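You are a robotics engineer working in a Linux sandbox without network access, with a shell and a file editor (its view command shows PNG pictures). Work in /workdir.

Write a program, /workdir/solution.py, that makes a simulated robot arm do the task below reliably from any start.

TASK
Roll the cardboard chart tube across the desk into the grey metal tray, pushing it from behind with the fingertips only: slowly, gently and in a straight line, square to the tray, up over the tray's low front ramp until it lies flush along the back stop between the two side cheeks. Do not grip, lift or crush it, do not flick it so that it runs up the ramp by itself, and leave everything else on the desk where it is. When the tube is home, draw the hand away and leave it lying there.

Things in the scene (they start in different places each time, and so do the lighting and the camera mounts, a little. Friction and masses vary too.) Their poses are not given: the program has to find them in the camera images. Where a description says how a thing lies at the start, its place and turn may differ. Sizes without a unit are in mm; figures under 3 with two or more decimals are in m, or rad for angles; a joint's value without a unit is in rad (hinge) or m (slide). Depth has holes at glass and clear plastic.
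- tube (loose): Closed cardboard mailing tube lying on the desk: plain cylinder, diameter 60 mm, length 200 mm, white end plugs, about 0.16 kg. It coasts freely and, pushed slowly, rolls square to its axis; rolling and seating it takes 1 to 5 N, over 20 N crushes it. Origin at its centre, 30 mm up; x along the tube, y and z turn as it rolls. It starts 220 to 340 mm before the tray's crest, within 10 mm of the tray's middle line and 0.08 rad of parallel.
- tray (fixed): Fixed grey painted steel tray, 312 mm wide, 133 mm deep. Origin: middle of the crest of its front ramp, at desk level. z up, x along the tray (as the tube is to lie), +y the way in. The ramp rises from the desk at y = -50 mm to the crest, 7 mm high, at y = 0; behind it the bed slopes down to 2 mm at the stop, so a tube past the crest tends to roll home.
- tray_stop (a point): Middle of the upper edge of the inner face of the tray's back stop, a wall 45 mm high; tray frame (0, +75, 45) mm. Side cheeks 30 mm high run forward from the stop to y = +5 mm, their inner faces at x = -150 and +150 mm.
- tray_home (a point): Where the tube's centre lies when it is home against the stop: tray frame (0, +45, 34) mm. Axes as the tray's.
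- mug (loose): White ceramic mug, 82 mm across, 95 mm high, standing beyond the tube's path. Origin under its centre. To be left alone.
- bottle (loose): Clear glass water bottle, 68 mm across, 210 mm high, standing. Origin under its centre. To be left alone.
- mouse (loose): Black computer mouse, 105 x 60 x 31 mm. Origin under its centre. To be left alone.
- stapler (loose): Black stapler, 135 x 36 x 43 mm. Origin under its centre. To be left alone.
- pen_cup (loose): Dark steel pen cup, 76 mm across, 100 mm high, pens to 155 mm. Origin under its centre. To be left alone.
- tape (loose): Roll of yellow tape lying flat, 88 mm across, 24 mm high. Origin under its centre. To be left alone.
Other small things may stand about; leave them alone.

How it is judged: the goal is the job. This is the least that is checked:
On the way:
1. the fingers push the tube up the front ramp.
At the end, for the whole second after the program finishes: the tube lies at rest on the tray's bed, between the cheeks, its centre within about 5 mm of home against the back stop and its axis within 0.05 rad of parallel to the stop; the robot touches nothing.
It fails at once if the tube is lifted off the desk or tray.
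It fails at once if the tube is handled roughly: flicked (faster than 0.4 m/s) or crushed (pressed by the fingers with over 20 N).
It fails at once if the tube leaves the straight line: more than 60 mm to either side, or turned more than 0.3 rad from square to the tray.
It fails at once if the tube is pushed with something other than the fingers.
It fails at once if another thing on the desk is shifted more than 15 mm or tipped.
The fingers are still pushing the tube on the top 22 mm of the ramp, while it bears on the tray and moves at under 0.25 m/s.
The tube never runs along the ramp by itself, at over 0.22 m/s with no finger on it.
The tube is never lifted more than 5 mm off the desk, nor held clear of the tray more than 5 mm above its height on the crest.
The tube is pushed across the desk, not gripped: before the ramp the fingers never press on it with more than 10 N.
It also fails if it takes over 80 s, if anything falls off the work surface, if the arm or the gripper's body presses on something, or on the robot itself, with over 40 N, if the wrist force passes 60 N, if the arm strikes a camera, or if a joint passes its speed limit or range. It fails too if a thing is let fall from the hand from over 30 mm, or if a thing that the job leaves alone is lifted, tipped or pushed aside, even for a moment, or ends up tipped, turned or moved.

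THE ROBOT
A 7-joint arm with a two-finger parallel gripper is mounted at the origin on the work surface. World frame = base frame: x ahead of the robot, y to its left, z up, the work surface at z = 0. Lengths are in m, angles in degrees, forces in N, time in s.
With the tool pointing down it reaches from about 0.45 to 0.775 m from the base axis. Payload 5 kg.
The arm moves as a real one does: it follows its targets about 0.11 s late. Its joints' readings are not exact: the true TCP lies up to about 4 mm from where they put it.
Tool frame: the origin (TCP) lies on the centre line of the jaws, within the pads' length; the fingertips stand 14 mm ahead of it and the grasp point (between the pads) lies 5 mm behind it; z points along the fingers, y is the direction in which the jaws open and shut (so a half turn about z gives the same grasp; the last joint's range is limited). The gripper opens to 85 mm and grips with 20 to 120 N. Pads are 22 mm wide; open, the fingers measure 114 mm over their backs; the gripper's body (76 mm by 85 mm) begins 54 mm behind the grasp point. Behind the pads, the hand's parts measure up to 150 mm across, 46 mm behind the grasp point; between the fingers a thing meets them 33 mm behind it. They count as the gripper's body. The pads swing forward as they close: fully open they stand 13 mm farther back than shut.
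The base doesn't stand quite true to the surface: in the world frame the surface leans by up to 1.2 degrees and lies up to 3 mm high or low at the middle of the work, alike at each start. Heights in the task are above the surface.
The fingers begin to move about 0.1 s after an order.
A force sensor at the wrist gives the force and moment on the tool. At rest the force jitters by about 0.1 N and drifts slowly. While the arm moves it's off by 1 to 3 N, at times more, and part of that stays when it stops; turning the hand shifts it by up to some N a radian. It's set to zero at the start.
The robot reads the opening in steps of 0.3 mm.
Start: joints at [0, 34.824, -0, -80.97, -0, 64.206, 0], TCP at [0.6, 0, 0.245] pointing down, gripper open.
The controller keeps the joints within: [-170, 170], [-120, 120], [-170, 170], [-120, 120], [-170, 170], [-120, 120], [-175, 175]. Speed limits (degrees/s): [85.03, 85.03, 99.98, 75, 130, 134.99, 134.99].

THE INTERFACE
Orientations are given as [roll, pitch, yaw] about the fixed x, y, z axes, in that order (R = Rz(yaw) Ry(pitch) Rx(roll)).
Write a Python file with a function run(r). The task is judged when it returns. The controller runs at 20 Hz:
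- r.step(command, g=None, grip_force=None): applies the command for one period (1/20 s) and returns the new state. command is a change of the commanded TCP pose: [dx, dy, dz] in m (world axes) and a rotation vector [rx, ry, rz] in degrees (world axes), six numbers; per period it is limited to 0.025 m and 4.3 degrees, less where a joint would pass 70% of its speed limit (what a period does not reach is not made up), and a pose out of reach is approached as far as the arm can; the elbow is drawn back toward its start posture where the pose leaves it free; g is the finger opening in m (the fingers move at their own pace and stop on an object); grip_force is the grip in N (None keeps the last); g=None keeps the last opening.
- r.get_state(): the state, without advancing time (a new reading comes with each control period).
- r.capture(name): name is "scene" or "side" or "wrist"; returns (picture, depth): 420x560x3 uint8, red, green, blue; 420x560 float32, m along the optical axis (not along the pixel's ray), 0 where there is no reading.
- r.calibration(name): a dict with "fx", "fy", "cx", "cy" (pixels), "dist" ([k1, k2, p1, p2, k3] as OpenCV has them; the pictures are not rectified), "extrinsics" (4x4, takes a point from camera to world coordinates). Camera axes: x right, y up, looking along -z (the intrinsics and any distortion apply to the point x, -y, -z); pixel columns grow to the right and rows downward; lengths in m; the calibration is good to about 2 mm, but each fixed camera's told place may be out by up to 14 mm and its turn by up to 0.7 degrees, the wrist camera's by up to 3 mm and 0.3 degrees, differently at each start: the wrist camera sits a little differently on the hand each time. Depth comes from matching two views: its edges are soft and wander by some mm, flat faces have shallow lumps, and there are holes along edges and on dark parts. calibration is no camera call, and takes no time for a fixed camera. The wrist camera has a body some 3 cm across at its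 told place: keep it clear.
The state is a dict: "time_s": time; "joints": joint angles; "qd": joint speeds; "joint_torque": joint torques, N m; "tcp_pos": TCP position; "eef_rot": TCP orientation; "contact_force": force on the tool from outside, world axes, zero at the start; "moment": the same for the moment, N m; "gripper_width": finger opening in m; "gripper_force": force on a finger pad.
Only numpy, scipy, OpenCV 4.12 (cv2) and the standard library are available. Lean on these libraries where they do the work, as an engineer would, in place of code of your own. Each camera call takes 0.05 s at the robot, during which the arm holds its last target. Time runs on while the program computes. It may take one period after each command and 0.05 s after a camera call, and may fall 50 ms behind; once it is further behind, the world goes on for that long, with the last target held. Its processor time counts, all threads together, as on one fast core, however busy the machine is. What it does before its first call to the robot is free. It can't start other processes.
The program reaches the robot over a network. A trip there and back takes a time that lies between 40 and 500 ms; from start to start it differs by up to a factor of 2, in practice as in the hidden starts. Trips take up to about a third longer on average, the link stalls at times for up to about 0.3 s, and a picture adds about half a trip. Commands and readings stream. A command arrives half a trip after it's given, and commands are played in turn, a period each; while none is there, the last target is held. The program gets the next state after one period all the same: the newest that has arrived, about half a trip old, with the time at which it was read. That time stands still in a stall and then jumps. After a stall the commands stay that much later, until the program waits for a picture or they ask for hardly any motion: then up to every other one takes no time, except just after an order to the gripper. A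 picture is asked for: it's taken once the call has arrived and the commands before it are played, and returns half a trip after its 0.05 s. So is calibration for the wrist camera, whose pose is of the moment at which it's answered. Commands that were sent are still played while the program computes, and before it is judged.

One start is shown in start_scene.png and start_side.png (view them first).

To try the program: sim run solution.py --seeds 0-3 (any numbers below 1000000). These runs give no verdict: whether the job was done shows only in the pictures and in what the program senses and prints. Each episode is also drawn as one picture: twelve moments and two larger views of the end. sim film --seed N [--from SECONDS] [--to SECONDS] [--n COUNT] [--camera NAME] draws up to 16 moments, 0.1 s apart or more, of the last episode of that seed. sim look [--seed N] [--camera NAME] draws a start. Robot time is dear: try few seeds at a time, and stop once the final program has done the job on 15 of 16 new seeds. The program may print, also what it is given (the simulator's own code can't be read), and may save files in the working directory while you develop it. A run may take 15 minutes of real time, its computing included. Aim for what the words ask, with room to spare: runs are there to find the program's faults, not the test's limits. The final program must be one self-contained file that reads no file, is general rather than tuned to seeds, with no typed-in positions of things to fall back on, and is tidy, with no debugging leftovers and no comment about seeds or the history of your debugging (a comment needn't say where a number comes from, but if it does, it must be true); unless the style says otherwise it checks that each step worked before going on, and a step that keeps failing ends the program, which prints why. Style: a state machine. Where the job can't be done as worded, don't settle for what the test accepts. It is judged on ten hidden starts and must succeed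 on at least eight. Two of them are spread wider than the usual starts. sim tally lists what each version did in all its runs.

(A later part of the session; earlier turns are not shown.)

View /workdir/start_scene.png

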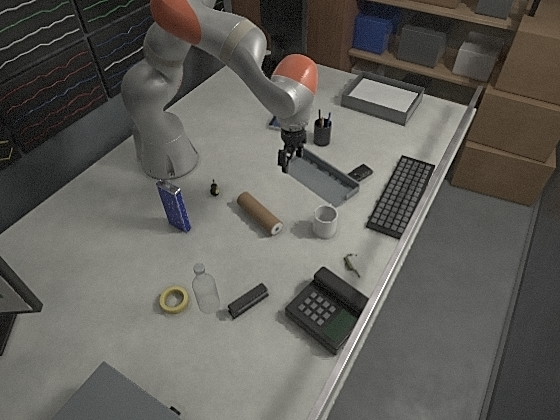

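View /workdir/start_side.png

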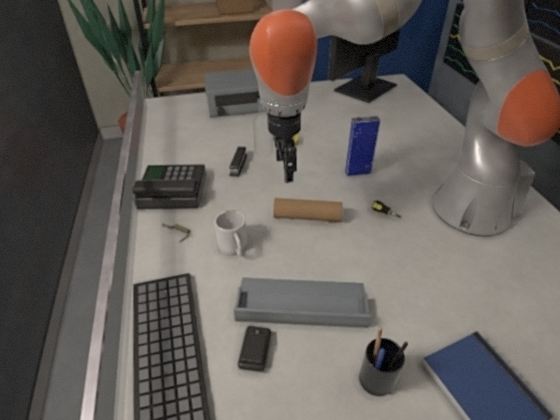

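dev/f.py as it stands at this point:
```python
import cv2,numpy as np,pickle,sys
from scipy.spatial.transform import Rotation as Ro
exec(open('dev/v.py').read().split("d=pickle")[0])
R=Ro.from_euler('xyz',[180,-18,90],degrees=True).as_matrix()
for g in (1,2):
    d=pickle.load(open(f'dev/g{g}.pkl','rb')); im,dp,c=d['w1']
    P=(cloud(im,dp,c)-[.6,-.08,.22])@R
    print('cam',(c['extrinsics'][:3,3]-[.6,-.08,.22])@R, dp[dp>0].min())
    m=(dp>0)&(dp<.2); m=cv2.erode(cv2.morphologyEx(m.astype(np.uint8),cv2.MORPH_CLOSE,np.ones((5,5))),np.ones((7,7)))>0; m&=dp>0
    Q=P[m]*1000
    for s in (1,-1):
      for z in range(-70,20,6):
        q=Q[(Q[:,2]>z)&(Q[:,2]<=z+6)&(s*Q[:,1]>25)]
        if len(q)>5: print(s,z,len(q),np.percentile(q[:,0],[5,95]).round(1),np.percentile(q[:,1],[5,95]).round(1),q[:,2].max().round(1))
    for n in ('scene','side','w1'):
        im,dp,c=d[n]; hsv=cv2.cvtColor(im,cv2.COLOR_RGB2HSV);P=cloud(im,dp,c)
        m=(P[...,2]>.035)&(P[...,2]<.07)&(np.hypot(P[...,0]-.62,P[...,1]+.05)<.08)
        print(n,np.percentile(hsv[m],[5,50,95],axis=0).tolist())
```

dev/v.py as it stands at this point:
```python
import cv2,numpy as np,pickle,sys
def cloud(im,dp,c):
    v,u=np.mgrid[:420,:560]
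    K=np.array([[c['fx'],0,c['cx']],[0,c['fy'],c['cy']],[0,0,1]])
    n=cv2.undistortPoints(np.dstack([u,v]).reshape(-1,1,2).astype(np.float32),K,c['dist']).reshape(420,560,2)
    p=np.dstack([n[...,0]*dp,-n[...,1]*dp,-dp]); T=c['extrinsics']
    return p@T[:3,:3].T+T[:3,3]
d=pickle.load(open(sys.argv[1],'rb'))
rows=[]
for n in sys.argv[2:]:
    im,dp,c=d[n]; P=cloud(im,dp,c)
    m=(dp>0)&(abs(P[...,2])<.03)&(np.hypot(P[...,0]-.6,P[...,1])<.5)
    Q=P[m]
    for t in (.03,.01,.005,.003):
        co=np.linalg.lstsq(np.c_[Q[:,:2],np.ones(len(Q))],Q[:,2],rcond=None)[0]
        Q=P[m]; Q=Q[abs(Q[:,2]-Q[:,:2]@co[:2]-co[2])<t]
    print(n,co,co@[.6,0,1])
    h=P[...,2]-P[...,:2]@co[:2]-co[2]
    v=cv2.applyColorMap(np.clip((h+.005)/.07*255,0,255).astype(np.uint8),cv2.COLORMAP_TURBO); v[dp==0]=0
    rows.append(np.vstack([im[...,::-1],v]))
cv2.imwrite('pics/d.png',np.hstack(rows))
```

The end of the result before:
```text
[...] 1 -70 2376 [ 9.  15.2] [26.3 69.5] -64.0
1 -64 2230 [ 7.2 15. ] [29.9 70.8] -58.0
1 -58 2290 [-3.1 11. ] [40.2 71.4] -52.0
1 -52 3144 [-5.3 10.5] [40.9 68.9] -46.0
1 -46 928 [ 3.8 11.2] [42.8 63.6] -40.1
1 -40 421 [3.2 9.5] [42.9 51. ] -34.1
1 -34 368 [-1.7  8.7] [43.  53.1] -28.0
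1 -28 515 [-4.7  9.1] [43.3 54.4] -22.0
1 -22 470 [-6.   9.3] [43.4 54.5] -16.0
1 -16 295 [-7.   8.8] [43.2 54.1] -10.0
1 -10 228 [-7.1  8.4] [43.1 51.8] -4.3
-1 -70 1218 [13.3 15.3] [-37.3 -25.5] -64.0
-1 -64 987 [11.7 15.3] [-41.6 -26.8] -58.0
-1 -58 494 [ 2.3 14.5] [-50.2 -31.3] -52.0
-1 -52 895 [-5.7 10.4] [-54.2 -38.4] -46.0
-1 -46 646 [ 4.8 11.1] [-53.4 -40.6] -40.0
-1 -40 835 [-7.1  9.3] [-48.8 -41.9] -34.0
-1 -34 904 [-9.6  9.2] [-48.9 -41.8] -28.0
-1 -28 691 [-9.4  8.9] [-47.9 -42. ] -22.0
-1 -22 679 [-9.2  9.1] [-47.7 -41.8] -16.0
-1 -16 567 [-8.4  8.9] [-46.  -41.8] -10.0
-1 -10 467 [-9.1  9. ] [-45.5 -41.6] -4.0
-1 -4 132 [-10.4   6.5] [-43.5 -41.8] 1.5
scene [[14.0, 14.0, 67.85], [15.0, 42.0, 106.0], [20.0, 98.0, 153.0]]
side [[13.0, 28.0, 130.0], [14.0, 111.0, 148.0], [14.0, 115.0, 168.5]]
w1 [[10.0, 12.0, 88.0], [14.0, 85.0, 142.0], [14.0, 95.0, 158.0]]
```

```bash
cd /workdir; cat > dev/percep.py <<'E'
"""Roll the chart tube across the desk into its tray with the fingertips.

The fixed cameras find the tube and the tray roughly, the wrist camera measures
them. The open hand, leaning back so that only its two fingertips lead, then
rolls the tube along the tray's middle line and seats it by feel.
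"""
from dataclasses import dataclass

import cv2
import numpy as np
from scipy import ndimage
from scipy.optimize import least_squares
from scipy.spatial.transform import Rotation

PERIOD = 0.05

# The tube, and the tray in its own frame (m).
RADIUS, LENGTH = 0.030, 0.200
RAMP_FOOT, CREST_HEIGHT, BED_END_HEIGHT = -0.050, 0.007, 0.002
STOP_FACE, TRAY_BACK, STOP_HEIGHT = 0.075, 0.083, 0.045
CHEEK_INNER, CHEEK_OUTER, CHEEK_FRONT, CHEEK_HEIGHT = 0.150, 0.156, 0.005, 0.030
HOME = 0.045

# The middle of the arm's reach, and the span around it that is searched.
WORK_CENTRE, WORK_RADIUS = np.array([0.6, 0.0]), 0.5


class StepFailed(Exception):
    """A step did not work; the message says why."""


# ---------------------------------------------------------------- geometry

@dataclass
class Frame:
    """A frame lying on the desk: origin and axes (columns) in the world."""
    origin: np.ndarray
    axes: np.ndarray

    def to_world(self, points):
        return np.asarray(points) @ self.axes.T + self.origin

    def to_local(self, points):
        return (np.asarray(points) - self.origin) @ self.axes

    def moved(self, x, y, yaw):
        turn = Rotation.from_euler("z", yaw).as_matrix()
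        return Frame(self.to_world([x, y, 0.0]), self.axes @ turn)

    def laid_on(self, desk):
        """The same place and heading on another estimate of the desk."""
        x, y, _ = desk.to_local(self.origin)
        heading = self.axes[:, 0] @ desk.axes
        return desk.moved(x, y, np.arctan2(heading[1], heading[0]))


@dataclass
class Tube:
    """The tube's centre and turn in some frame on the desk."""
    x: float
    y: float
    z: float
    yaw: float


def tray_floor(y):
    """Height of the desk, the ramp or the bed along the tray's middle line."""
    return np.interp(y, [RAMP_FOOT, 0.0, STOP_FACE], [0.0, CREST_HEIGHT, BED_END_HEIGHT])


def box_distance(points, low, high):
    low, high = np.array(low), np.array(high)
    excess = np.abs(points - (low + high) / 2) - (high - low) / 2
    return np.linalg.norm(np.maximum(excess, 0), axis=1) + np.minimum(excess.max(axis=1), 0)


def tray_distance(points):
    """Signed distance from points in the tray's frame to the tray and the desk."""
    p = np.column_stack([np.abs(points[:, 0]), points[:, 1:]])
    on_tray = (p[:, 0] < CHEEK_OUTER) & (p[:, 1] < TRAY_BACK)
    floor = p[:, 2] - on_tray * tray_floor(p[:, 1])
    stop = box_distance(p, [-CHEEK_OUTER, STOP_FACE, 0], [CHEEK_OUTER, TRAY_BACK, STOP_HEIGHT])
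    cheek = box_distance(p, [CHEEK_INNER, CHEEK_FRONT, 0], [CHEEK_OUTER, TRAY_BACK, CHEEK_HEIGHT])
    return np.minimum.reduce([floor, stop, cheek])


# -------------------------------------------------------------- perception

class View:
    """One picture, with a world point and a ray for each pixel."""

    def __init__(self, picture, depth, calibration):
        c = calibration
        matrix = np.array([[c["fx"], 0, c["cx"]], [0, c["fy"], c["cy"]], [0, 0, 1]])
        rows, columns = np.indices(depth.shape, dtype=np.float32)
        pixels = np.dstack([columns, rows]).reshape(-1, 1, 2)
        x, y = cv2.undistortPoints(pixels, matrix, np.asarray(c["dist"])).reshape(-1, 2).T
        pose = np.asarray(c["extrinsics"])
        rays = np.column_stack([x, -y, -np.ones_like(x)]) @ pose[:3, :3].T
        self.rays = rays.reshape(*depth.shape, 3)
        self.eye = pose[:3, 3]
        self.points = self.eye + self.rays * depth[..., None]
        self.valid = depth > 0
        hsv = cv2.cvtColor(cv2.GaussianBlur(picture, (3, 3), 0), cv2.COLOR_RGB2HSV)
        self.cardboard = cv2.inRange(hsv, (5, 50, 35), (21, 190, 255)) > 0

    def cloud(self, stride):
        """The points on the work area, thinned."""
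        points = self.points[::stride, ::stride][self.valid[::stride, ::stride]]
        return points[np.linalg.norm(points[:, :2] - WORK_CENTRE, axis=1) < WORK_RADIUS]


def fit_desk(*views):
    """The desk's plane, as a frame under the world's origin."""
    points = np.vstack([view.cloud(4) for view in views])
    design = np.column_stack([points[:, :2], np.ones(len(points))])
    plane = np.zeros(3)
    for band in (0.03, 0.012, 0.006, 0.003, 0.002):
        near = np.abs(points[:, 2] - design @ plane) < band
        if near.sum() < 300:
            raise StepFailed("the desk is not in view")
        plane = np.linalg.lstsq(design[near], points[near, 2], rcond=None)[0]
    lean, _ = Rotation.align_vectors([[-plane[0], -plane[1], 1.0]], [[0.0, 0.0, 1.0]])
    return Frame(np.array([0.0, 0.0, plane[2]]), lean.as_matrix())


def spot_tube(view, desk):
    """Rough frame under the tube: the cardboard-coloured patch that has its size."""
    local = desk.to_local(view.points)
    in_reach = np.linalg.norm(local[..., :2] - WORK_CENTRE, axis=-1) < WORK_RADIUS
    mask = view.cardboard & view.valid & in_reach & (local[..., 2] > 0.02) & (local[..., 2] < 0.08)
    labels, _ = ndimage.label(mask)
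    sizes = np.bincount(labels[mask], minlength=1)
    for label in np.argsort(-sizes)[:5]:
        if sizes[label] < 150:
            break
        patch = local[labels == label]
        top = patch[patch[:, 2] > np.median(patch[:, 2]), :2]
        centre = top.mean(axis=0)
        axes = np.linalg.svd(top - centre, full_matrices=False)[2]
        length, width = np.ptp(np.percentile((top - centre) @ axes.T, [1, 99], axis=0), axis=0)
        if 0.15 < length < 0.24 and width < 0.08:
            return desk.moved(*centre, np.arctan2(axes[0, 1], axes[0, 0]))
    raise StepFailed("no tube in view")


def spot_tray(view, tube_frame):
    """Rough frame of the tray: its outline is sought to both sides of the tube."""
    cell = 0.005
    x, y = np.meshgrid(np.arange(-0.22, 0.22, cell), np.arange(0.10, 0.52, cell))
    u, v = np.meshgrid(np.arange(-0.175, 0.176, cell), np.arange(-0.06, 0.096, cell))
    inside = (np.abs(u) < CHEEK_OUTER + cell / 2) & (v < TRAY_BACK + cell / 2)
    model = inside * np.select(
        [v > STOP_FACE - cell / 2, (np.abs(u) > CHEEK_INNER - cell / 2) & (v > CHEEK_FRONT)],
        [STOP_HEIGHT, CHEEK_HEIGHT], tray_floor(v))
    model = cv2.GaussianBlur(model.astype(np.float32), (0, 0), 1.2)
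    points = view.cloud(1)
    points = points[tube_frame.to_local(points)[:, 2] < 0.07]
    best_score, best = 0.0, None
    for yaw in np.add.outer([0.0, np.pi], np.linspace(-0.15, 0.15, 7)).ravel():
        frame = tube_frame.moved(0.0, 0.0, yaw)
        local = frame.to_local(points)
        row, column = np.rint((local[:, [1, 0]] - [y[0, 0], x[0, 0]]) / cell).astype(int).T
        keep = (row >= 0) & (row < x.shape[0]) & (column >= 0) & (column < x.shape[1])
        heights = np.zeros(x.shape, np.float32)
        np.maximum.at(heights, (row[keep], column[keep]), local[keep, 2].astype(np.float32))
        heights = cv2.GaussianBlur(np.minimum(heights, STOP_HEIGHT), (0, 0), 1.2)
        _, score, _, (column, row) = cv2.minMaxLoc(
            cv2.matchTemplate(heights, model, cv2.TM_CCOEFF_NORMED))
        if score > best_score:
            best_score = score
            best = frame.moved(x[row, column] - u[0, 0], y[row, column] - v[0, 0], 0.0)
    if best_score < 0.5:
        raise StepFailed("no tray in view")
    print('tray score',best_score)
    return best


def fit_tray(view, guess):
    """The tray's frame, from its model fitted to the wrist camera's points."""
    frame = guess
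    for margin, softness in ((0.025, 0.005), (0.006, 0.0015)):
        points = view.cloud(2)
        x, y, z = frame.to_local(points).T
        points = points[(np.abs(x) < CHEEK_OUTER + margin) & (y > CHEEK_FRONT - margin)
                        & (y < TRAY_BACK + margin) & (z > 0.015) & (z < STOP_HEIGHT + 0.008)]
        if len(points) < 200:
            raise StepFailed("the tray's walls are not in view")
        fit = least_squares(lambda p: tray_distance(frame.moved(*p).to_local(points)),
                            np.zeros(3), loss="cauchy", f_scale=softness,
                            x_scale=[0.01, 0.01, 0.05], max_nfev=30)
        frame = frame.moved(*fit.x)
    x, y, _ = frame.to_local(points[np.abs(fit.fun) < 0.003]).T
    cheeks = x[y < STOP_FACE - 0.01]
    print('tray fit',len(points),len(x),(cheeks>0).sum(),(cheeks<0).sum(),np.median(abs(fit.fun)))
    if len(x) < 0.6 * len(points) or min((cheeks > 0).sum(), (cheeks < 0).sum()) < 20:
        raise StepFailed("what the wrist camera sees does not fit the tray")
    return frame


def fit_tube(view, frame, guess):
    """The tube in the frame: its axis from depth, its ends from its outline."""
    local = frame.to_local(view.points)
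    near = (view.valid & (np.abs(local[..., 0] - guess.x) < LENGTH / 2 + 0.04)
            & (np.abs(local[..., 1] - guess.y) < 0.12)
            & (local[..., 2] > RADIUS) & (local[..., 2] < 0.08))
    labels, _ = ndimage.label(view.cardboard)
    votes = np.bincount(labels[near & view.cardboard], minlength=1)
    if votes.max() < 1500:
        raise StepFailed("the tube is not where it should be")
    outline = labels == votes.argmax()
    points = local[near & (cv2.erode(outline.astype(np.uint8), np.ones((9, 9))) > 0)]
    points = points[::max(1, len(points) // 1500)]

    def off_surface(p):
        across = (points[:, 1] - p[0]) * np.cos(p[2]) - points[:, 0] * np.sin(p[2])
        return np.hypot(across, points[:, 2] - p[1]) - RADIUS

    fit = least_squares(off_surface, [np.median(points[:, 1]), RADIUS, guess.yaw],
                        loss="soft_l1", f_scale=0.001, x_scale=[0.01, 0.01, 0.1])
    if np.median(np.abs(fit.fun)) > 0.002:
        raise StepFailed("what the wrist camera sees does not fit the tube")
    y, z, yaw = fit.x

    # Depth is soft at edges, so the outline's rays are cut with the fitted cylinder.
    axis = frame.moved(0.0, y, yaw)
    eye = axis.to_local(view.eye) - [0.0, 0.0, z]
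    rays = view.rays[outline] @ axis.axes
    a, b = np.sum(rays[:, 1:] ** 2, axis=1), rays[:, 1:] @ eye[1:]
    root = b * b - a * (eye[1:] @ eye[1:] - RADIUS ** 2)
    central = root > 0.75 * a * RADIUS ** 2
    along = eye[0] + (rays[:, 0] * (-b - np.sqrt(np.abs(root))) / a)
    column = np.nonzero(outline)[1][central]
    along = along[central]
    middles = []
    for side in (-1, 1):
        end = np.percentile(side * along, 99.8)
        at_end = column[side * along >= end]
        if 3 < at_end.min() and at_end.max() < outline.shape[1] - 4:
            middles.append(side * (end - LENGTH / 2))
    print('mid',np.round(middles,4), np.median(abs(fit.fun)))
    x = np.mean(middles) if middles else guess.x
    return Tube(x * np.cos(yaw), y + x * np.sin(yaw), z, yaw)
E
cat > dev/t.py <<'E'
import sys,pickle,time; sys.path.insert(0,'dev')
from percep import *
def show(f): return f.origin.round(4), round(np.arctan2(f.axes[1,0],f.axes[0,0]),4)
for g in (0,1,2):
    d=pickle.load(open(f'dev/g{g}.pkl','rb'))
    for n in ('scene','side'):
        t=time.process_time()
        try:
            v=View(*d[n]); desk=fit_desk(v); tb=spot_tube(v,desk); print(n,'tube',show(tb)); tr=spot_tray(v,tb); print(n,show(tr),time.process_time()-t)
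        except StepFailed as e: print(n,e)
    if g==0: continue
    t=time.process_time()
    v1,v2=View(*d['w1']),View(*d['w2'])
    tr=fit_tray(v2,tr.laid_on(fit_desk(v2))); print(show(tr),time.process_time()-t)
    tr=tr.laid_on(fit_desk(v1,v2)); p=tr.to_local(tb.origin);t=time.process_time()
    print(fit_tube(v1,tr,Tube(p[0],p[1],.03,0)),time.process_time()-t)
    im=d['w2'][0][...,::-1].copy(); c=d['w2'][2]; im=cv2.resize(im,None,fx=2,fy=2)
    pts=np.array([[s*x,y,z] for s in(1,-1) for x,y,z in[(.156,.083,.045),(.156,.075,.045),(.15,.005,.03),(.156,.005,.03),(.15,-.05,0),(.15,0,.007)]])
    T=np.linalg.inv(c['extrinsics']); q=(tr.to_world(pts)@T[:3,:3].T+T[:3,3])*[1,-1,-1]
    uv=cv2.projectPoints(q,np.zeros(3),np.zeros(3),np.array([[c['fx'],0,c['cx']],[0,c['fy'],c['cy']],[0,0,1]]),c['dist'])[0][:,0]
    for u in uv: cv2.circle(im,tuple(np.rint(u*2+.5).astype(int)),2,(0,0,255),-1)
    cv2.imwrite(f'pics/o{g}.png',im)
cv2.imwrite('pics/d.png',np.hstack([cv2.imread(f'pics/o{g}.png')[:640,:900] for g in (1,2)]))
E
python3 dev/t.py
```

View /workdir/pics/d.png

```text
scene tube (array([ 0.6254, -0.0527,  0.021 ]), np.float64(0.118))
tray score 0.6761565208435059
scene (array([0.6292, 0.2548, 0.0252]), np.float64(0.118)) 0.47270897999999995
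side tube (array([ 0.6158, -0.0357, -0.0086]), np.float64(0.1328))
tray score 0.9139090776443481
side (array([ 0.5632,  0.2448, -0.0054]), np.float64(0.1328)) 0.4764707640000001
scene tube (array([ 0.5993, -0.0668, -0.0034]), np.float64(0.1657))
tray score 0.6115022301673889
scene (array([ 5.582e-01,  2.174e-01, -5.000e-04]), np.float64(0.2657)) 0.4064921339999996
side tube (array([ 0.5936, -0.0622, -0.0079]), np.float64(0.1854))
tray score 0.8883441090583801
side (array([ 0.5371,  0.212 , -0.0071]), np.float64(0.1854)) 0.48147067099999985
tray fit 2060 1783 164 206 0.0009403774966589978
(array([0.5425, 0.2115, 0.0035]), np.float64(0.1756)) 0.31456025200000015
mid [-0.004  -0.0056] 0.0004787235225850728
Tube(x=np.float64(-0.0047700571935466035), y=np.float64(-0.28106707776712925), z=np.float64(0.029477049822692964), yaw=np.float64(-0.012821946204463362)) 0.0794438959999999
scene tube (array([ 4.826e-01, -7.200e-03,  4.000e-04]), np.float64(-0.338))
tray score 0.6209471225738525
scene (array([0.5329, 0.2429, 0.0055]), np.float64(-0.238)) 0.25429889800000005
side tube (array([ 0.5056, -0.0008, -0.0103]), np.float64(2.8074))
tray score 0.9171057939529419
side (array([ 0.5564,  0.2338, -0.0069]), np.float64(-0.2342)) 0.3703346510000003
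tray fit 2039 1974 192 233 0.0005626079062737988
(array([ 5.424e-01,  2.245e-01, -3.000e-04]), np.float64(-0.2555)) 0.41429259900000037
mid [0.0015] 0.0004536812180562389
Tube(x=np.float64(0.0014870071423317456), y=np.float64(-0.25307620091051636), z=np.float64(0.029947931676504863), yaw=np.float64(-0.07120703439406259)) 0.06156186199999958
```

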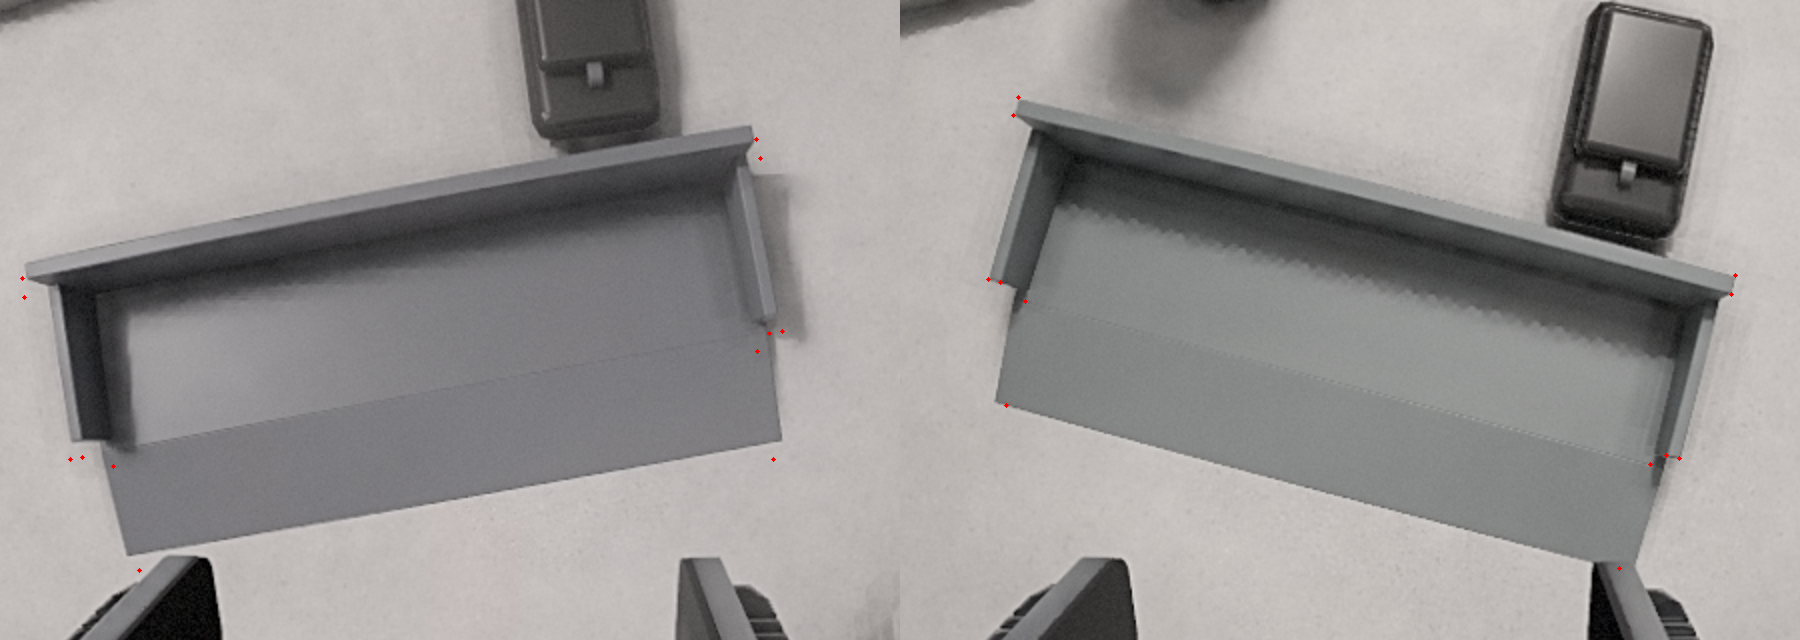

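```bash
cd /workdir; python3 - <<'E'
s=open('dev/percep.py').read()
s=s.replace('''# -------------------------------------------------------------- perception''','''def wall_offset(points):
    """Distance, seen from above, to the nearest centre line of the tray's walls."""
    return np.minimum(np.abs(points[:, 1] - (STOP_FACE + TRAY_BACK) / 2),
                      np.abs(np.abs(points[:, 0]) - (CHEEK_INNER + CHEEK_OUTER) / 2))


# -------------------------------------------------------------- perception''')
s=s.replace('''    for margin, softness in ((0.025, 0.005), (0.006, 0.0015)):
''','''    for misfit, margin, softness in ((wall_offset, 0.035, 0.008), (wall_offset, 0.010, 0.004),
                                     (tray_distance, 0.006, 0.0015)):
''').replace("lambda p: tray_distance(","lambda p: misfit(")
s=s.replace("    plane = np.zeros(3)\n    for band in (0.03, 0.012,","    plane = np.array([0.0, 0.0, np.median(points[np.abs(points[:, 2]) < 0.06, 2])])\n    for band in (0.02, 0.01,")
open('dev/percep.py','w').write(s)
E
python3 dev/t.py | grep -v score
cat > dev/exp_tail.py <<'E'

import pickle, os
def run(r):
    s=r.get_state()
    P=[s['tcp_pos'].copy(),Rotation.from_euler('xyz',s['eef_rot'],degrees=True)]
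    log=[]
    def go(p,R,T,lin=False,pr=False):
        n=int(T*20); u=np.linspace(0,1,n+1); u=np.diff(u if lin else u*u*(3-2*u))
        dp=np.array(p)-P[0]; dr=(R*P[1].inv()).as_rotvec(degrees=True)
        F=[]
        for a in u: F.append(r.step(np.r_[dp*a,dr*a])['contact_force'])
        for i in range(5): F.append(r.step(np.zeros(6))['contact_force'])
        P[:]=[np.array(p),R]
        if pr: print('   Fy',((np.array(F)-f0)@tr.axes)[::5,1].round(1),'Fz',((np.array(F)-f0)@tr.axes)[::5,2].round(1))
    def cap(n):
        im,dp=r.capture(n); c=r.calibration(n); log.append((im,dp,c)); return View(im,dp,c)
    def pose(fr,x,y,z,yaw=0): return fr.to_world([x,y,z]), Rotation.from_matrix(fr.axes)*Rotation.from_euler('xyz',[180,-18,90+np.degrees(yaw)],degrees=True)
    v=cap('side'); tb=spot_tube(v,fit_desk(v)); tr=spot_tray(v,tb)
    go(*pose(tr,.018,-.02,.2),3); v2=cap('wrist'); tr=fit_tray(v2,tr.laid_on(fit_desk(v2)))
    p=tr.to_local(tb.origin)
    go(*pose(tr,p[0]+.018,p[1]-.06,.15),2); v1=cap('wrist'); tr=tr.laid_on(fit_desk(v1,v2))
    t=fit_tube(v1,tr,Tube(p[0],p[1],.03,0)); print(t)
    y=t.y-.06
    go(*pose(tr,t.x,y,.022),2)
    for i in range(10): f0=r.step(np.zeros(6))['contact_force']
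    while y<-.005:
        t=fit_tube(cap('wrist'),tr,t); print('t %.1f hand %.4f gap %.4f'%(r.get_state()['time_s'],y,t.y-y),np.round([t.x,t.y,t.z,t.yaw],4))
        y2=min(y+.04,0.0)
        go(*pose(tr,t.x,y2,.022+tray_floor(y2+.04)),(y2-y)/.025,lin=True,pr=True); y=y2
    t=fit_tube(cap('wrist'),tr,t); print(t)
    pickle.dump((log,tr.origin,tr.axes),open('/workdir/dev/exp.pkl','wb'))
E
cat dev/percep.py dev/exp_tail.py > dev/exp.py; sim run dev/exp.py --seeds 2
```

```text
scene tube (array([ 0.6247, -0.0527,  0.0211]), np.float64(0.1201))
scene (array([0.6279, 0.2548, 0.0253]), np.float64(0.1201)) 0.47584188799999994
side tube (array([ 0.616 , -0.0357, -0.0088]), np.float64(0.1328))
side (array([ 0.5634,  0.2448, -0.0058]), np.float64(0.1328)) 0.46524163799999996
scene tube (array([ 0.5995, -0.0667, -0.0037]), np.float64(0.1632))
scene (array([ 0.5543,  0.2163, -0.001 ]), np.float64(0.2632)) 0.3737062710000001
side tube (array([ 0.594 , -0.0621, -0.008 ]), np.float64(0.1854))
side (array([ 0.5375,  0.2122, -0.0073]), np.float64(0.1854)) 0.5034413710000001
tray fit 2147 2123 188 233 0.0006509191530044076
(array([0.5413, 0.2189, 0.0036]), np.float64(0.1766)) 0.5164682789999997
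mid [-0.0043 -0.006 ] 0.0004787617888364279
Tube(x=np.float64(-0.005164904149375572), y=np.float64(-0.28854791135539715), z=np.float64(0.029477535532873144), yaw=np.float64(-0.01383774419481247)) 0.03438962699999992
scene tube (array([ 4.825e-01, -7.200e-03,  2.000e-04]), np.float64(-0.338))
scene (array([0.5377, 0.2417, 0.0052]), np.float64(-0.238)) 0.3863773450000001
side tube (array([ 0.5056, -0.0008, -0.0104]), np.float64(2.8074))
side (array([ 0.5564,  0.2338, -0.007 ]), np.float64(-0.2342)) 0.5005111180000004
tray fit 2007 1974 192 233 0.0005518438443491008
(array([ 5.424e-01,  2.245e-01, -3.000e-04]), np.float64(-0.2555)) 0.5184359540000001
mid [0.0015] 0.0004535514382042853
Tube(x=np.float64(0.001487950708718221), y=np.float64(-0.2530544666263394), z=np.float64(0.02994905840923142), yaw=np.float64(-0.07117070106333125)) 0.05747820299999962
seed 2: ran (39.33 s, 0.15 s of it while the program computed)
  peaks (forces smoothed over 0.04 s; joint_speed as a share of its limit): {'wrist_N': 2.37, 'joint_speed': 0.26}
  printed:
    tray score 0.9154969453811646
    tray fit 2256 2211 235 283 0.0005863130508396361
    mid [0.0019 0.001 ] 0.000423864807029984
    Tube(x=np.float64(0.0014647132596132832), y=np.float64(-0.25285288696246), z=np.float64(0.03001113938218482), yaw=np.float64(-0.06678704900154603))
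    mid [] 0.00034855869730405706
    t 12.7 hand -0.3129 gap 0.0601 [ 0.0015 -0.2528  0.0305 -0.0674]
       Fy [-0.1 -0.1 -0.7 -0.1 -0.3 -0.1 -0.1 -0.1] Fz [ 0.1  0.  -0.1 -0.2 -0.2  0.  -0.2 -0. ]
    mid [] 0.00034707232439598265
    t 15.8 hand -0.2729 gap 0.0423 [ 0.0015 -0.2306  0.0305 -0.0652]
       Fy [-0.1 -0.1 -0.5 -0.6 -0.6  0.1  0.1 -0.1] Fz [-0.2 -0.1 -0.   0.1 -0.2 -0.2  0.1 -0.5]
    mid [] 0.0003541479628244859
    t 18.9 hand -0.2329 gap 0.0432 [ 0.0015 -0.1897  0.0305 -0.064 ]
       Fy [-0.  -0.1 -0.7 -1.2 -0.5 -0.3 -0.   0.1] Fz [-0.   0.  -0.2  0.1 -0.  -0.4  0.2  0.2]
    mid [] 0.0003359782554171152
    t 22.0 hand -0.1929 gap 0.0421 [ 0.0015 -0.1508  0.0305 -0.0631]
       Fy [-0.1 -0.1 -0.6 -0.4 -0.7 -0.4 -0.1 -0.1] Fz [-0.2 -0.1 -0.   0.4  0.2  0.1  0.3  0.5]
    mid [] 0.0003433973493089746
    t 25.2 hand -0.1529 gap 0.0437 [ 0.0014 -0.1092  0.0306 -0.0605]
       Fy [-0.1 -0.1 -0.6 -0.5 -0.3 -0.  -0.5 -0.1] Fz [ 0.  -0.1  0.2 -0.   0.  -0.   0.1 -0.3]
    mid [] 0.00033282139410094336
    t 28.4 hand -0.1129 gap 0.0414 [ 0.0014 -0.0715  0.0306 -0.0581]
       Fy [-0.2 -0.3 -0.7 -0.3 -0.1 -0.4 -1.6 -1.6] Fz [ 0.1 -0.1 -0.1  0.3  0.3  0.2 -0.1  1. ]
    mid [] 0.00034746448916225803
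    t 31.6 hand -0.0729 gap 0.0373 [ 0.0014 -0.0356  0.0331 -0.0031]
       Fy [-1.8 -1.7 -2.3 -1.4 -1.9 -2.3 -2.  -1.7] Fz [0.8 0.8 0.8 0.9 0.9 0.5 0.9 0.9]
    mid [] 0.00033935717722595807
    t 34.8 hand -0.0329 gap 0.0569 [ 0.0014  0.024   0.0362 -0.0036]
       Fy [-0.2 -0.2 -0.7  0.2  0.2  0.3  0.1] Fz [-0.1 -0.  -0.  -0.3  0.1 -0.4  0.2]
    mid [] 0.0003273283627629516
    Tube(x=np.float64(0.0014472816517864379), y=np.float64(0.044896920472272714), z=np.float64(0.0349485041845389), yaw=np.float64(0.0014899144121395796))
seed 2 drawn, picture: /workdir/pics/film_4_2.png
1 run
```

View /workdir/pics/film_4_2.png

```bash
cd /workdir; python3 -c "
import pickle,cv2,numpy as np
log,o,a=pickle.load(open('dev/exp.pkl','rb'))
ims=[l[0][...,::-1] for l in log]; print(len(ims))
cv2.imwrite('pics/d.png',np.vstack([np.hstack([ims[i] for i in (2,3,4)]),np.hstack([ims[i] for i in (8,9,-1)])]))"
```

View /workdir/pics/d.png

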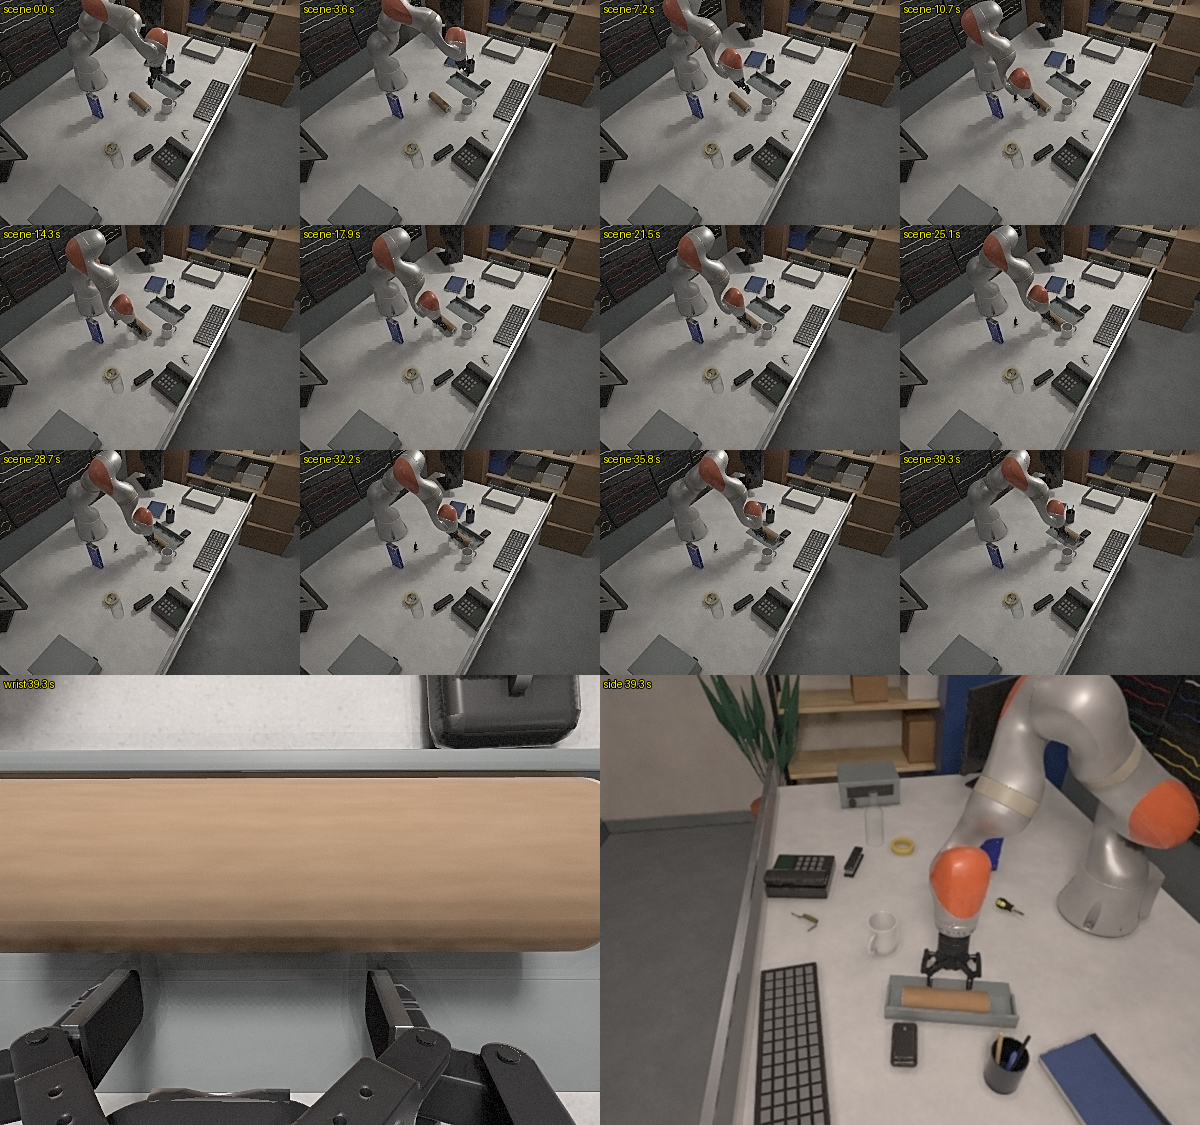

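```text
12
```

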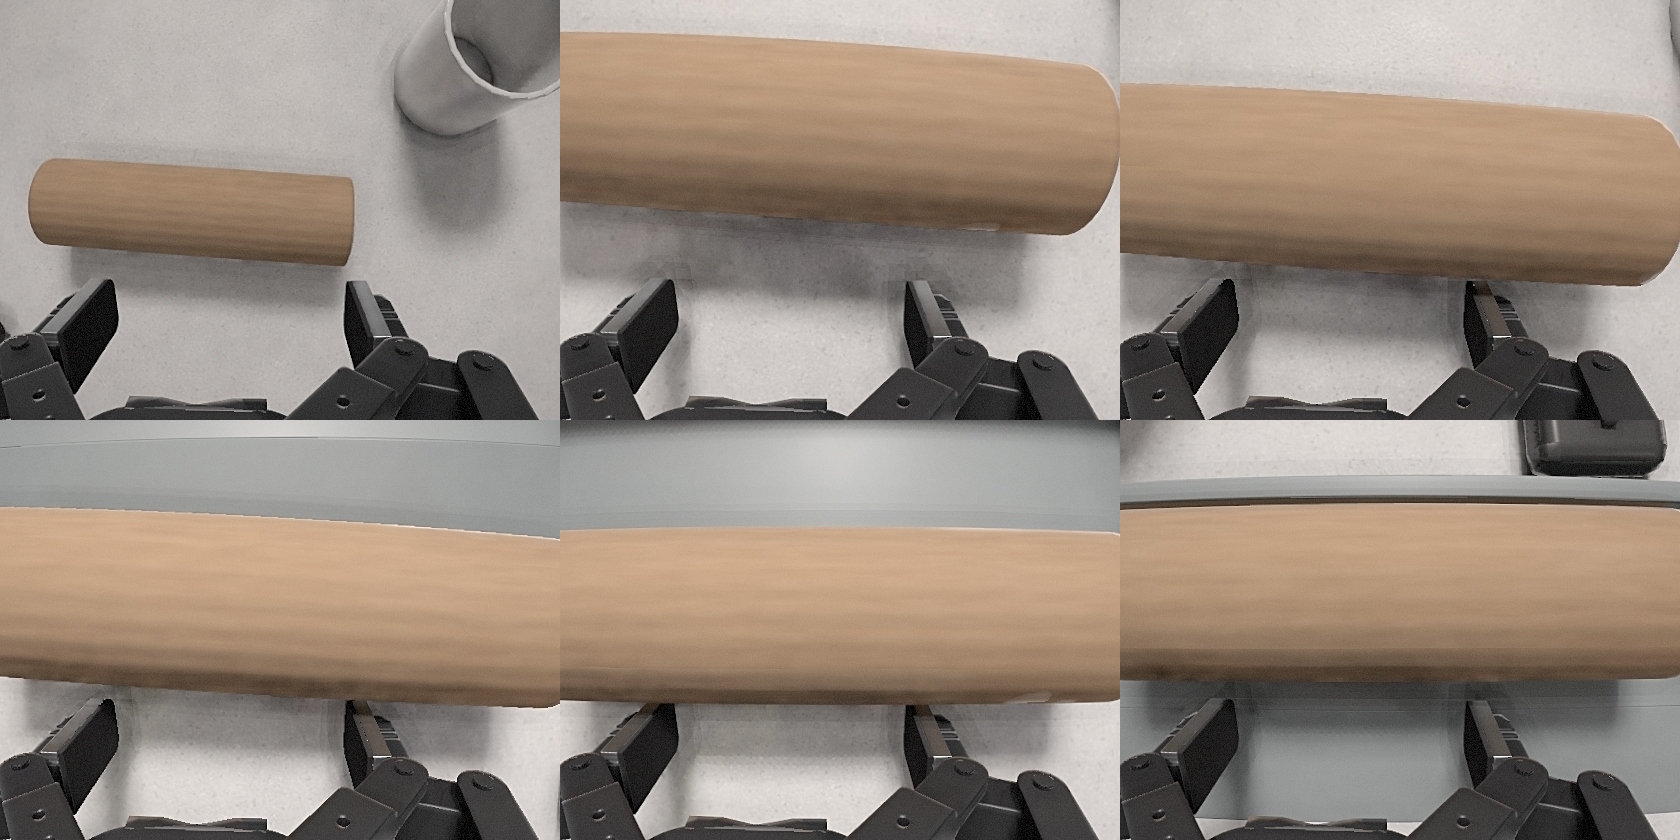

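```bash
cd /workdir; python3 - <<'E'
s=open('dev/exp_tail.py').read()
a=s.index("    y=t.y-.06"); 
s=s[:a]+'''    y=t.y-.055
    go(*pose(tr,t.x,y,.022),2)
    for h in (.028,.032,.035,.038,.041,.044):
        t=fit_tube(cap('wrist'),tr,t); print('t %.1f'%(r.get_state()['time_s']),np.round([t.x,t.y,t.z,t.yaw],4))
        yaw=t.yaw+(.06 if t.yaw<0 else -.06)
        reach=.0108+np.sqrt(.03**2-(h-.03)**2)
        y=t.y-reach-.008
        go(*pose(tr,t.x,y,h-.0024,yaw),1)
        f0=np.mean([r.step(np.zeros(6))['contact_force'] for i in range(10)],0)
        F=[]
        for i in range(70):
            d=tr.axes[:,1]*.0003*(i<60); P[0]=P[0]+d
            F.append((r.step(np.r_[d,0,0,0])['contact_force']-f0)@tr.axes)
            if np.linalg.norm(F[-1])>5: print('abort',i); break
        F=np.array(F); print('h',h,'handyaw %.3f'%yaw,'Fy',F[::5,1].round(1),'Fz',F[::5,2].round(1))
        d=-tr.axes[:,1]*.004; go(P[0]+d,P[1],.2)
        if len(F)<70: break
    t=fit_tube(cap('wrist'),tr,t); print(t)
'''
open('dev/exp_tail2.py','w').write(s)
E
cat dev/percep.py dev/exp_tail2.py > dev/exp.py; sim run dev/exp.py --seeds 2-3 | grep -v "mid \[\]"
```

```text
seed 2: ran (55.73 s, 0.15 s of it while the program computed)
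  peaks (forces smoothed over 0.04 s; joint_speed as a share of its limit): {'wrist_N': 2.82, 'joint_speed': 0.26}
  printed:
    tray score 0.9154969453811646
    tray fit 2256 2211 235 283 0.0005863130508396361
    mid [0.0019 0.001 ] 0.000423864807029984
    Tube(x=np.float64(0.0014647132596132832), y=np.float64(-0.25285288696246), z=np.float64(0.03001113938218482), yaw=np.float64(-0.06678704900154603))
    t 12.2 [ 0.0015 -0.2528  0.0305 -0.0681]
    h 0.028 handyaw -0.008 Fy [ 0.   0.1  0.1  0.  -0.1  0.1  0.3  0.2 -0.8 -0.8 -1.  -1.1 -0.6 -0.8] Fz [-0.  -0.  -0.1 -0.1 -0.1  0.2  0.2  0.1  0.9  1.   0.9  0.8  0.6  0.8]
    mid [-0.0011] 0.00033511352504402535
    t 19.4 [-0.0011 -0.2458  0.0305 -0.0117]
    h 0.032 handyaw 0.048 Fy [-0.1  0.  -0.2 -0.2 -0.2 -0.3 -0.3 -0.4 -0.5 -1.1 -1.2 -1.2 -1.  -1.4] Fz [ 0.1 -0.1 -0.1  0.1  0.2 -0.  -0.1 -0.   0.3  1.2  1.3  1.3  1.2  1.2]
    mid [-0.0024] 0.0003483644135517036
    t 26.3 [-0.0024 -0.2393  0.0305  0.0428]
    h 0.035 handyaw -0.017 Fy [ 0.   0.   0.   0.1 -0.  -0.1 -0.1 -0.1 -0.3 -1.2 -1.  -1.2 -1.  -1.3] Fz [ 0.1  0.1  0.1  0.1 -0.  -0.1  0.  -0.2  0.2  1.4  1.3  1.3  1.2  1.3]
    mid [-0.001] 0.0003390912602852323
    t 33.3 [-0.001  -0.2327  0.0305 -0.0137]
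    h 0.038 handyaw 0.046 Fy [-0.   0.  -0.2  0.1  0.3  0.1 -0.1  0.   0.1 -0.8 -1.2 -1.  -1.1 -1. ] Fz [-0.   0.1  0.1  0.4 -0.1  0.1  0.   0.   0.1  1.8  1.7  1.7  1.3  1.6]
    mid [-0.0021] 0.00036581164370891664
    t 40.2 [-0.0021 -0.2263  0.0305  0.0382]
    h 0.041 handyaw -0.022 Fy [ 0.1  0.   0.1  0.  -0.2  0.1 -0.1  0.3 -0.6 -1.3 -1.4 -1.3 -1.2 -1.2] Fz [ 0.  -0.   0.  -0.   0.1  0.   0.1  0.1  0.9  1.9  1.8  1.9  1.9  1.9]
    mid [-0.0007] 0.0003318088497858262
    t 47.2 [-0.0007 -0.2196  0.0304 -0.0143]
    h 0.044 handyaw 0.046 Fy [-0.  -0.  -0.  -0.  -0.4 -0.2 -0.1  0.  -0.3 -1.4 -1.5 -1.3 -1.5 -1.3] Fz [-0.   0.1 -0.  -0.   0.1  0.2  0.2 -0.1  0.1  2.2  2.3  2.4  2.4  2.3]
    mid [-0.0018] 0.00035530283315506235
    Tube(x=np.float64(-0.0017915018137631105), y=np.float64(-0.21304012288890437), z=np.float64(0.030484486030783724), yaw=np.float64(0.03768668096148791))
seed 3: ran (51.48 s, 0.26 s of it while the program computed)
  peaks (forces smoothed over 0.04 s; joint_speed as a share of its limit): {'wrist_N': 6.18, 'joint_speed': 0.31}
  printed:
    tray score 0.9078236222267151
    tray fit 2022 2000 208 249 0.0005641390624597023
    mid [-0.0091 -0.0108] 0.00042248730208197666
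    Tube(x=np.float64(-0.009945889982925544), y=np.float64(-0.2876431599263642), z=np.float64(0.029673964767352543), yaw=np.float64(-0.051009999495969675))
    t 11.2 [-0.0099 -0.2873  0.0296 -0.0524]
    h 0.028 handyaw 0.008 Fy [ 0.  -0.1 -0.2 -0.3  0.1  0.1  0.1 -0.8 -1.2 -1.1 -1.1 -1.  -1.3 -1.1] Fz [-0.1 -0.1 -0.2  0.2  0.2 -0.  -0.   1.2  1.   1.1  1.1  1.1  1.1  1.4]
    mid [-0.0124] 0.00032763256621710403
    t 17.9 [-0.0124 -0.279   0.0296  0.0084]
    h 0.032 handyaw -0.052 Fy [ 0.1  0.  -0.1 -0.1  0.  -0.   0.  -1.3 -1.3 -1.  -1.4 -1.  -1.1 -1. ] Fz [ 0.1 -0.1 -0.2 -0.3 -0.2 -0.  -0.   1.8  1.4  1.3  1.4  1.5  1.6  1.5]
    mid [-0.0108] 0.0003493647374327013
    t 24.5 [-0.0108 -0.2713  0.0296 -0.0492]
    h 0.035 handyaw 0.011 Fy [ 0.2  0.1  0.2 -0.   0.1 -0.1 -0.3 -0.8 -1.5 -1.2 -1.3 -1.2 -1.3 -1.3] Fz [-0.1  0.1 -0.1 -0.  -0.2 -0.4 -0.   0.6  1.4  1.5  1.8  1.6  1.9  1.7]
    mid [-0.0123] 0.0003417132234333417
    t 31.2 [-0.0123 -0.2641  0.0296  0.0068]
    h 0.038 handyaw -0.053 Fy [ 0.2  0.   0.   0.3  0.2  0.2  0.1  0.  -1.2 -1.5 -1.4 -1.5 -1.3 -1.3] Fz [ 0.  -0.   0.1  0.  -0.  -0.   0.3 -0.2  2.2  2.   2.4  2.3  2.4  2.2]
    mid [-0.0109] 0.00036389051184464866
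    t 37.8 [-0.0108 -0.2573  0.0296 -0.0489]
    h 0.041 handyaw 0.011 Fy [ 0.1  0.  -0.2  0.  -0.  -0.1 -0.2 -0.3 -1.7 -1.9 -1.7 -1.4 -1.5 -1.6] Fz [ 0.  -0.  -0.2 -0.  -0.1 -0.1 -0.  -0.2  2.4  2.4  2.6  2.4  2.6  2.5]
    mid [-0.012] 0.00035385801716439694
    t 44.5 [-0.012  -0.2506  0.0296  0.0024]
    abort 43
    h 0.044 handyaw -0.058 Fy [-0.   0.1 -0.  -0.1  0.1 -0.2 -0.1 -0.  -0.5] Fz [-0.1 -0.1  0.  -0.2 -0.  -0.  -0.1  0.   1.1]
    mid [-0.0116] 0.00036212233840735714
    Tube(x=np.float64(-0.011559549174791685), y=np.float64(-0.24841514644548054), z=np.float64(0.029592828462975763), yaw=np.float64(-0.013820755684797709))
seed 2 drawn, picture: /workdir/pics/film_6_2.png
seed 3 drawn, picture: /workdir/pics/film_6_3.png
2 run
```

```bash
cd /workdir; python3 - <<'E'
s=open('dev/exp_tail.py').read()
s=s.replace("[180,-18,","[180,-TILT[0],").replace("    log=[]","    log=[];TILT=[18];tubes=[]")
a=s.index("    y=t.y-.06"); 
s=s[:a]+'''    y=t.y-.055
    TILT[0]=28
    go(*pose(tr,t.x,y,.0125),2)
    f0=np.mean([r.step(np.zeros(6))['contact_force'] for i in range(10)],0)
    for y2 in (-.15,-.135,-.12,-.10,-.08,-.07,-.06,-.05,-.04,-.005):
        go(*pose(tr,t.x,y2,.0125+tray_floor(y2-.005)),max(.6,(y2-y)/.025),lin=True,pr=True); y=y2
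        t=fit_tube(cap('wrist'),tr,Tube(t.x,y+.04,0,t.yaw)); tubes.append((len(log)-1,t.x,t.y,t.z,t.yaw)); print('hand %.4f gap %.4f'%(y,t.y-y),np.round([t.x,t.y,t.z,t.yaw],4))
    go(*pose(tr,t.x,t.y-.046,.034-.005),1)
    f0=np.mean([r.step(np.zeros(6))['contact_force'] for i in range(10)],0)
    F=[]
    for i in range(100):
        d=tr.axes[:,1]*.000125; P[0]=P[0]+d
        F.append((r.step(np.r_[d,0,0,0])['contact_force']-f0)@tr.axes)
        if F[-1][1]<-1: break
    print('stop',i,t.y-tr.to_local(P[0])[1])
    for i in range(20): F.append((r.step(np.zeros(6))['contact_force']-f0)@tr.axes)
    print(np.array(F)[-30:].T.round(1))
    pickle.dump((log,tr.origin,tr.axes,tubes),open('/workdir/dev/exp.pkl','wb'))
'''
open('dev/exp_tail3.py','w').write(s)
E
cat dev/percep.py dev/exp_tail3.py > dev/exp.py; sim run dev/exp.py --seeds 1 | grep -v "mid \[\]"
cat > dev/roll.py <<'E'
import sys,pickle; sys.path.insert(0,'dev')
from percep import *
log,o,a,tubes=pickle.load(open('dev/exp.pkl','rb')); tr=Frame(o,a)
prev=None; st=[]
for k,x,y,z,yaw in tubes:
    im,dp,c=log[k]; ax=tr.moved(x,y,yaw)
    ph,u=np.meshgrid(np.radians(np.arange(-65,65,.5)),np.arange(-.04,.06,.0005),indexing='ij')
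    P=ax.to_world(np.dstack([u,.03*np.sin(ph),z+.03*np.cos(ph)]).reshape(-1,3))
    T=np.linalg.inv(c['extrinsics']); q=(P@T[:3,:3].T+T[:3,3])*[1,-1,-1]
    uv=cv2.projectPoints(q,np.zeros(3),np.zeros(3),np.array([[c['fx'],0,c['cx']],[0,c['fy'],c['cy']],[0,0,1]]),c['dist'])[0].reshape(*u.shape,2).astype(np.float32)
    g=cv2.remap(im.mean(2).astype(np.float32),uv,None,cv2.INTER_LINEAR); g=cv2.GaussianBlur(g,(0,0),1.5)-cv2.GaussianBlur(g,(0,0),7)
    g=g[20:-20]
    if prev:
        sc=[np.corrcoef(prev[0][:len(g)-s].ravel(),g[s:].ravel())[0,1] for s in range(0,150)]
        print('y %.3f->%.3f travel %.1f mm rolled %.1f mm corr %.2f'%(prev[1],y,(y-prev[1])*1e3,np.radians(np.argmax(sc)*.5)*30,max(sc)))
    prev=(g,y)
v=View(*pickle.load(open('dev/g1.pkl','rb'))['side']); d=fit_desk(v); P=d.to_local(v.cloud(1)); m=(P[:,2]>.03)&(P[:,2]<.3)&(P[:,1]<-.15)&(P[:,1]>-.4)&(P[:,0]>.25)&(P[:,0]<.5)
print(np.percentile(P[m],[1,99],axis=0))
E
python3 dev/roll.py
```

```text
seed 1: ran (49.08 s, 0.42 s of it while the program computed)
  peaks (forces smoothed over 0.04 s; joint_speed as a share of its limit): {'wrist_N': 12.45, 'joint_speed': 0.33}
  printed:
    tray score 0.8984735608100891
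    tray fit 2349 2335 246 297 0.0006224291431594503
    mid [-0.005  -0.0068] 0.00046167929454288444
    Tube(x=np.float64(-0.005893328283726603), y=np.float64(-0.2888038640411833), z=np.float64(0.029425090886844092), yaw=np.float64(-0.012006831413966185))
       Fy [-0.1 -0.1 -0.4 -0.2 -0.3 -0.1 -0.   0.4 -0.2 -0.2 -0.3 -0.1 -0.1 -0.1
     -0.2 -0.3 -0.4  0.1 -0.4 -0.4 -0.2 -0.2 -0.2 -0.  -0.5 -0.3 -0.  -0.2
     -0.3 -0.1 -0.5 -0.6] Fz [ 0.1  0.1  0.2 -0.2  0.5  0.5  0.2  0.4  0.2  0.1  0.   0.3  0.4  0.1
      0.4  0.2  0.4 -0.   0.  -0.1  0.   0.1  0.2  0.  -0.1  0.1  0.1  0.2
      0.1 -0.   0.5 -0.4]
    hand -0.1500 gap 0.0390 [-0.0059 -0.111   0.0286 -0.0093]
       Fy [-0.1 -0.2 -0.2 -0.4] Fz [ 0.   0.1  0.2 -0. ]
    hand -0.1350 gap 0.0383 [-0.0059 -0.0967  0.0286 -0.0072]
       Fy [-0.1 -0.1 -0.6 -0.2] Fz [0.1 0.1 0.2 0.3]
    hand -0.1200 gap 0.0391 [-0.0059 -0.0809  0.0286 -0.003 ]
       Fy [-0.  -0.1 -0.2 -0. ] Fz [0.  0.1 0.1 0.1]
    hand -0.1000 gap 0.0389 [-0.0059 -0.0611  0.0287  0.0002]
       Fy [-0.1 -0.2 -0.5  0.   0.2] Fz [ 0.1  0.  -0.   0.2  0.3]
    hand -0.0800 gap 0.0356 [-0.0059 -0.0444  0.0296 -0.0013]
       Fy [-1.7 -1.6 -1.8 -1.6] Fz [0.7 0.8 0.8 0.8]
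    hand -0.0700 gap 0.0350 [-0.0059 -0.035   0.031  -0.0006]
       Fy [-1.3 -1.3 -1.6 -1.4] Fz [0.7 0.6 0.7 0.3]
    hand -0.0600 gap 0.0344 [-0.0059 -0.0256  0.0323  0.0005]
       Fy [-1.3 -1.4 -1.8 -1.5] Fz [0.8 0.7 0.5 0.7]
    hand -0.0500 gap 0.0339 [-0.0059 -0.0161  0.0336  0.    ]
       Fy [-1.3 -1.4 -1.9 -1.6] Fz [0.6 0.7 0.6 0.7]
    hand -0.0400 gap 0.0334 [-0.0059 -0.0066  0.035   0.0006]
       Fy [-1.5 -1.4 -1.4 -0.7 -0.   0.3  0.3] Fz [0.6 0.6 0.3 0.3 0.3 0.1 0.4]
    hand -0.0050 gap 0.0506 [-0.0059  0.0456  0.0328  0.0009]
    stop 81 0.03575000000000147
    [[  0.    0.    0.1   0.1   0.2  -0.   -0.   -0.   -0.1  -0.1  -0.4  -0.5
       -0.6  -0.9  -1.   -1.2  -1.5  -1.7  -1.8  -2.   -2.2  -2.3  -2.5  -2.4
       -2.7  -2.5  -2.6  -2.7  -2.6  -2.7]
     [ -0.1  -0.3  -0.1  -0.3  -0.2   0.   -0.   -0.2  -0.8  -1.1  -1.6  -2.6
       -3.5  -4.5  -5.4  -6.4  -7.6  -8.2  -9.3 -10.2 -11.1 -11.2 -11.2 -11.3
      -11.3 -11.5 -11.5 -11.6 -11.5 -11.8]
     [ -0.3  -0.3  -0.2  -0.1  -0.1  -0.1  -0.3  -0.3  -0.1  -0.1  -0.1   0.2
        0.3   0.8   0.8   1.    1.2   1.5   1.7   2.    2.3   2.4   2.4   2.5
        2.6   2.6   2.6   2.7   2.7   2.6]]
seed 1 drawn, picture: /workdir/pics/film_7_1.png
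1 run
y -0.111->-0.097 travel 14.3 mm rolled 13.6 mm corr 0.42
y -0.097->-0.081 travel 15.9 mm rolled 0.0 mm corr 0.49
y -0.081->-0.061 travel 19.8 mm rolled 19.1 mm corr 0.53
y -0.061->-0.044 travel 16.7 mm rolled 8.1 mm corr 0.71
y -0.044->-0.035 travel 9.4 mm rolled 0.0 mm corr 0.40
y -0.035->-0.026 travel 9.5 mm rolled 0.0 mm corr 0.52
y -0.026->-0.016 travel 9.4 mm rolled 0.0 mm corr 0.56
y -0.016->-0.007 travel 9.6 mm rolled 0.0 mm corr 0.84
y -0.007->0.046 travel 52.1 mm rolled 38.2 mm corr 0.34
[[ 0.25078588 -0.30461413  0.03283045]
 [ 0.44254671 -0.2484589   0.20450837]]
```

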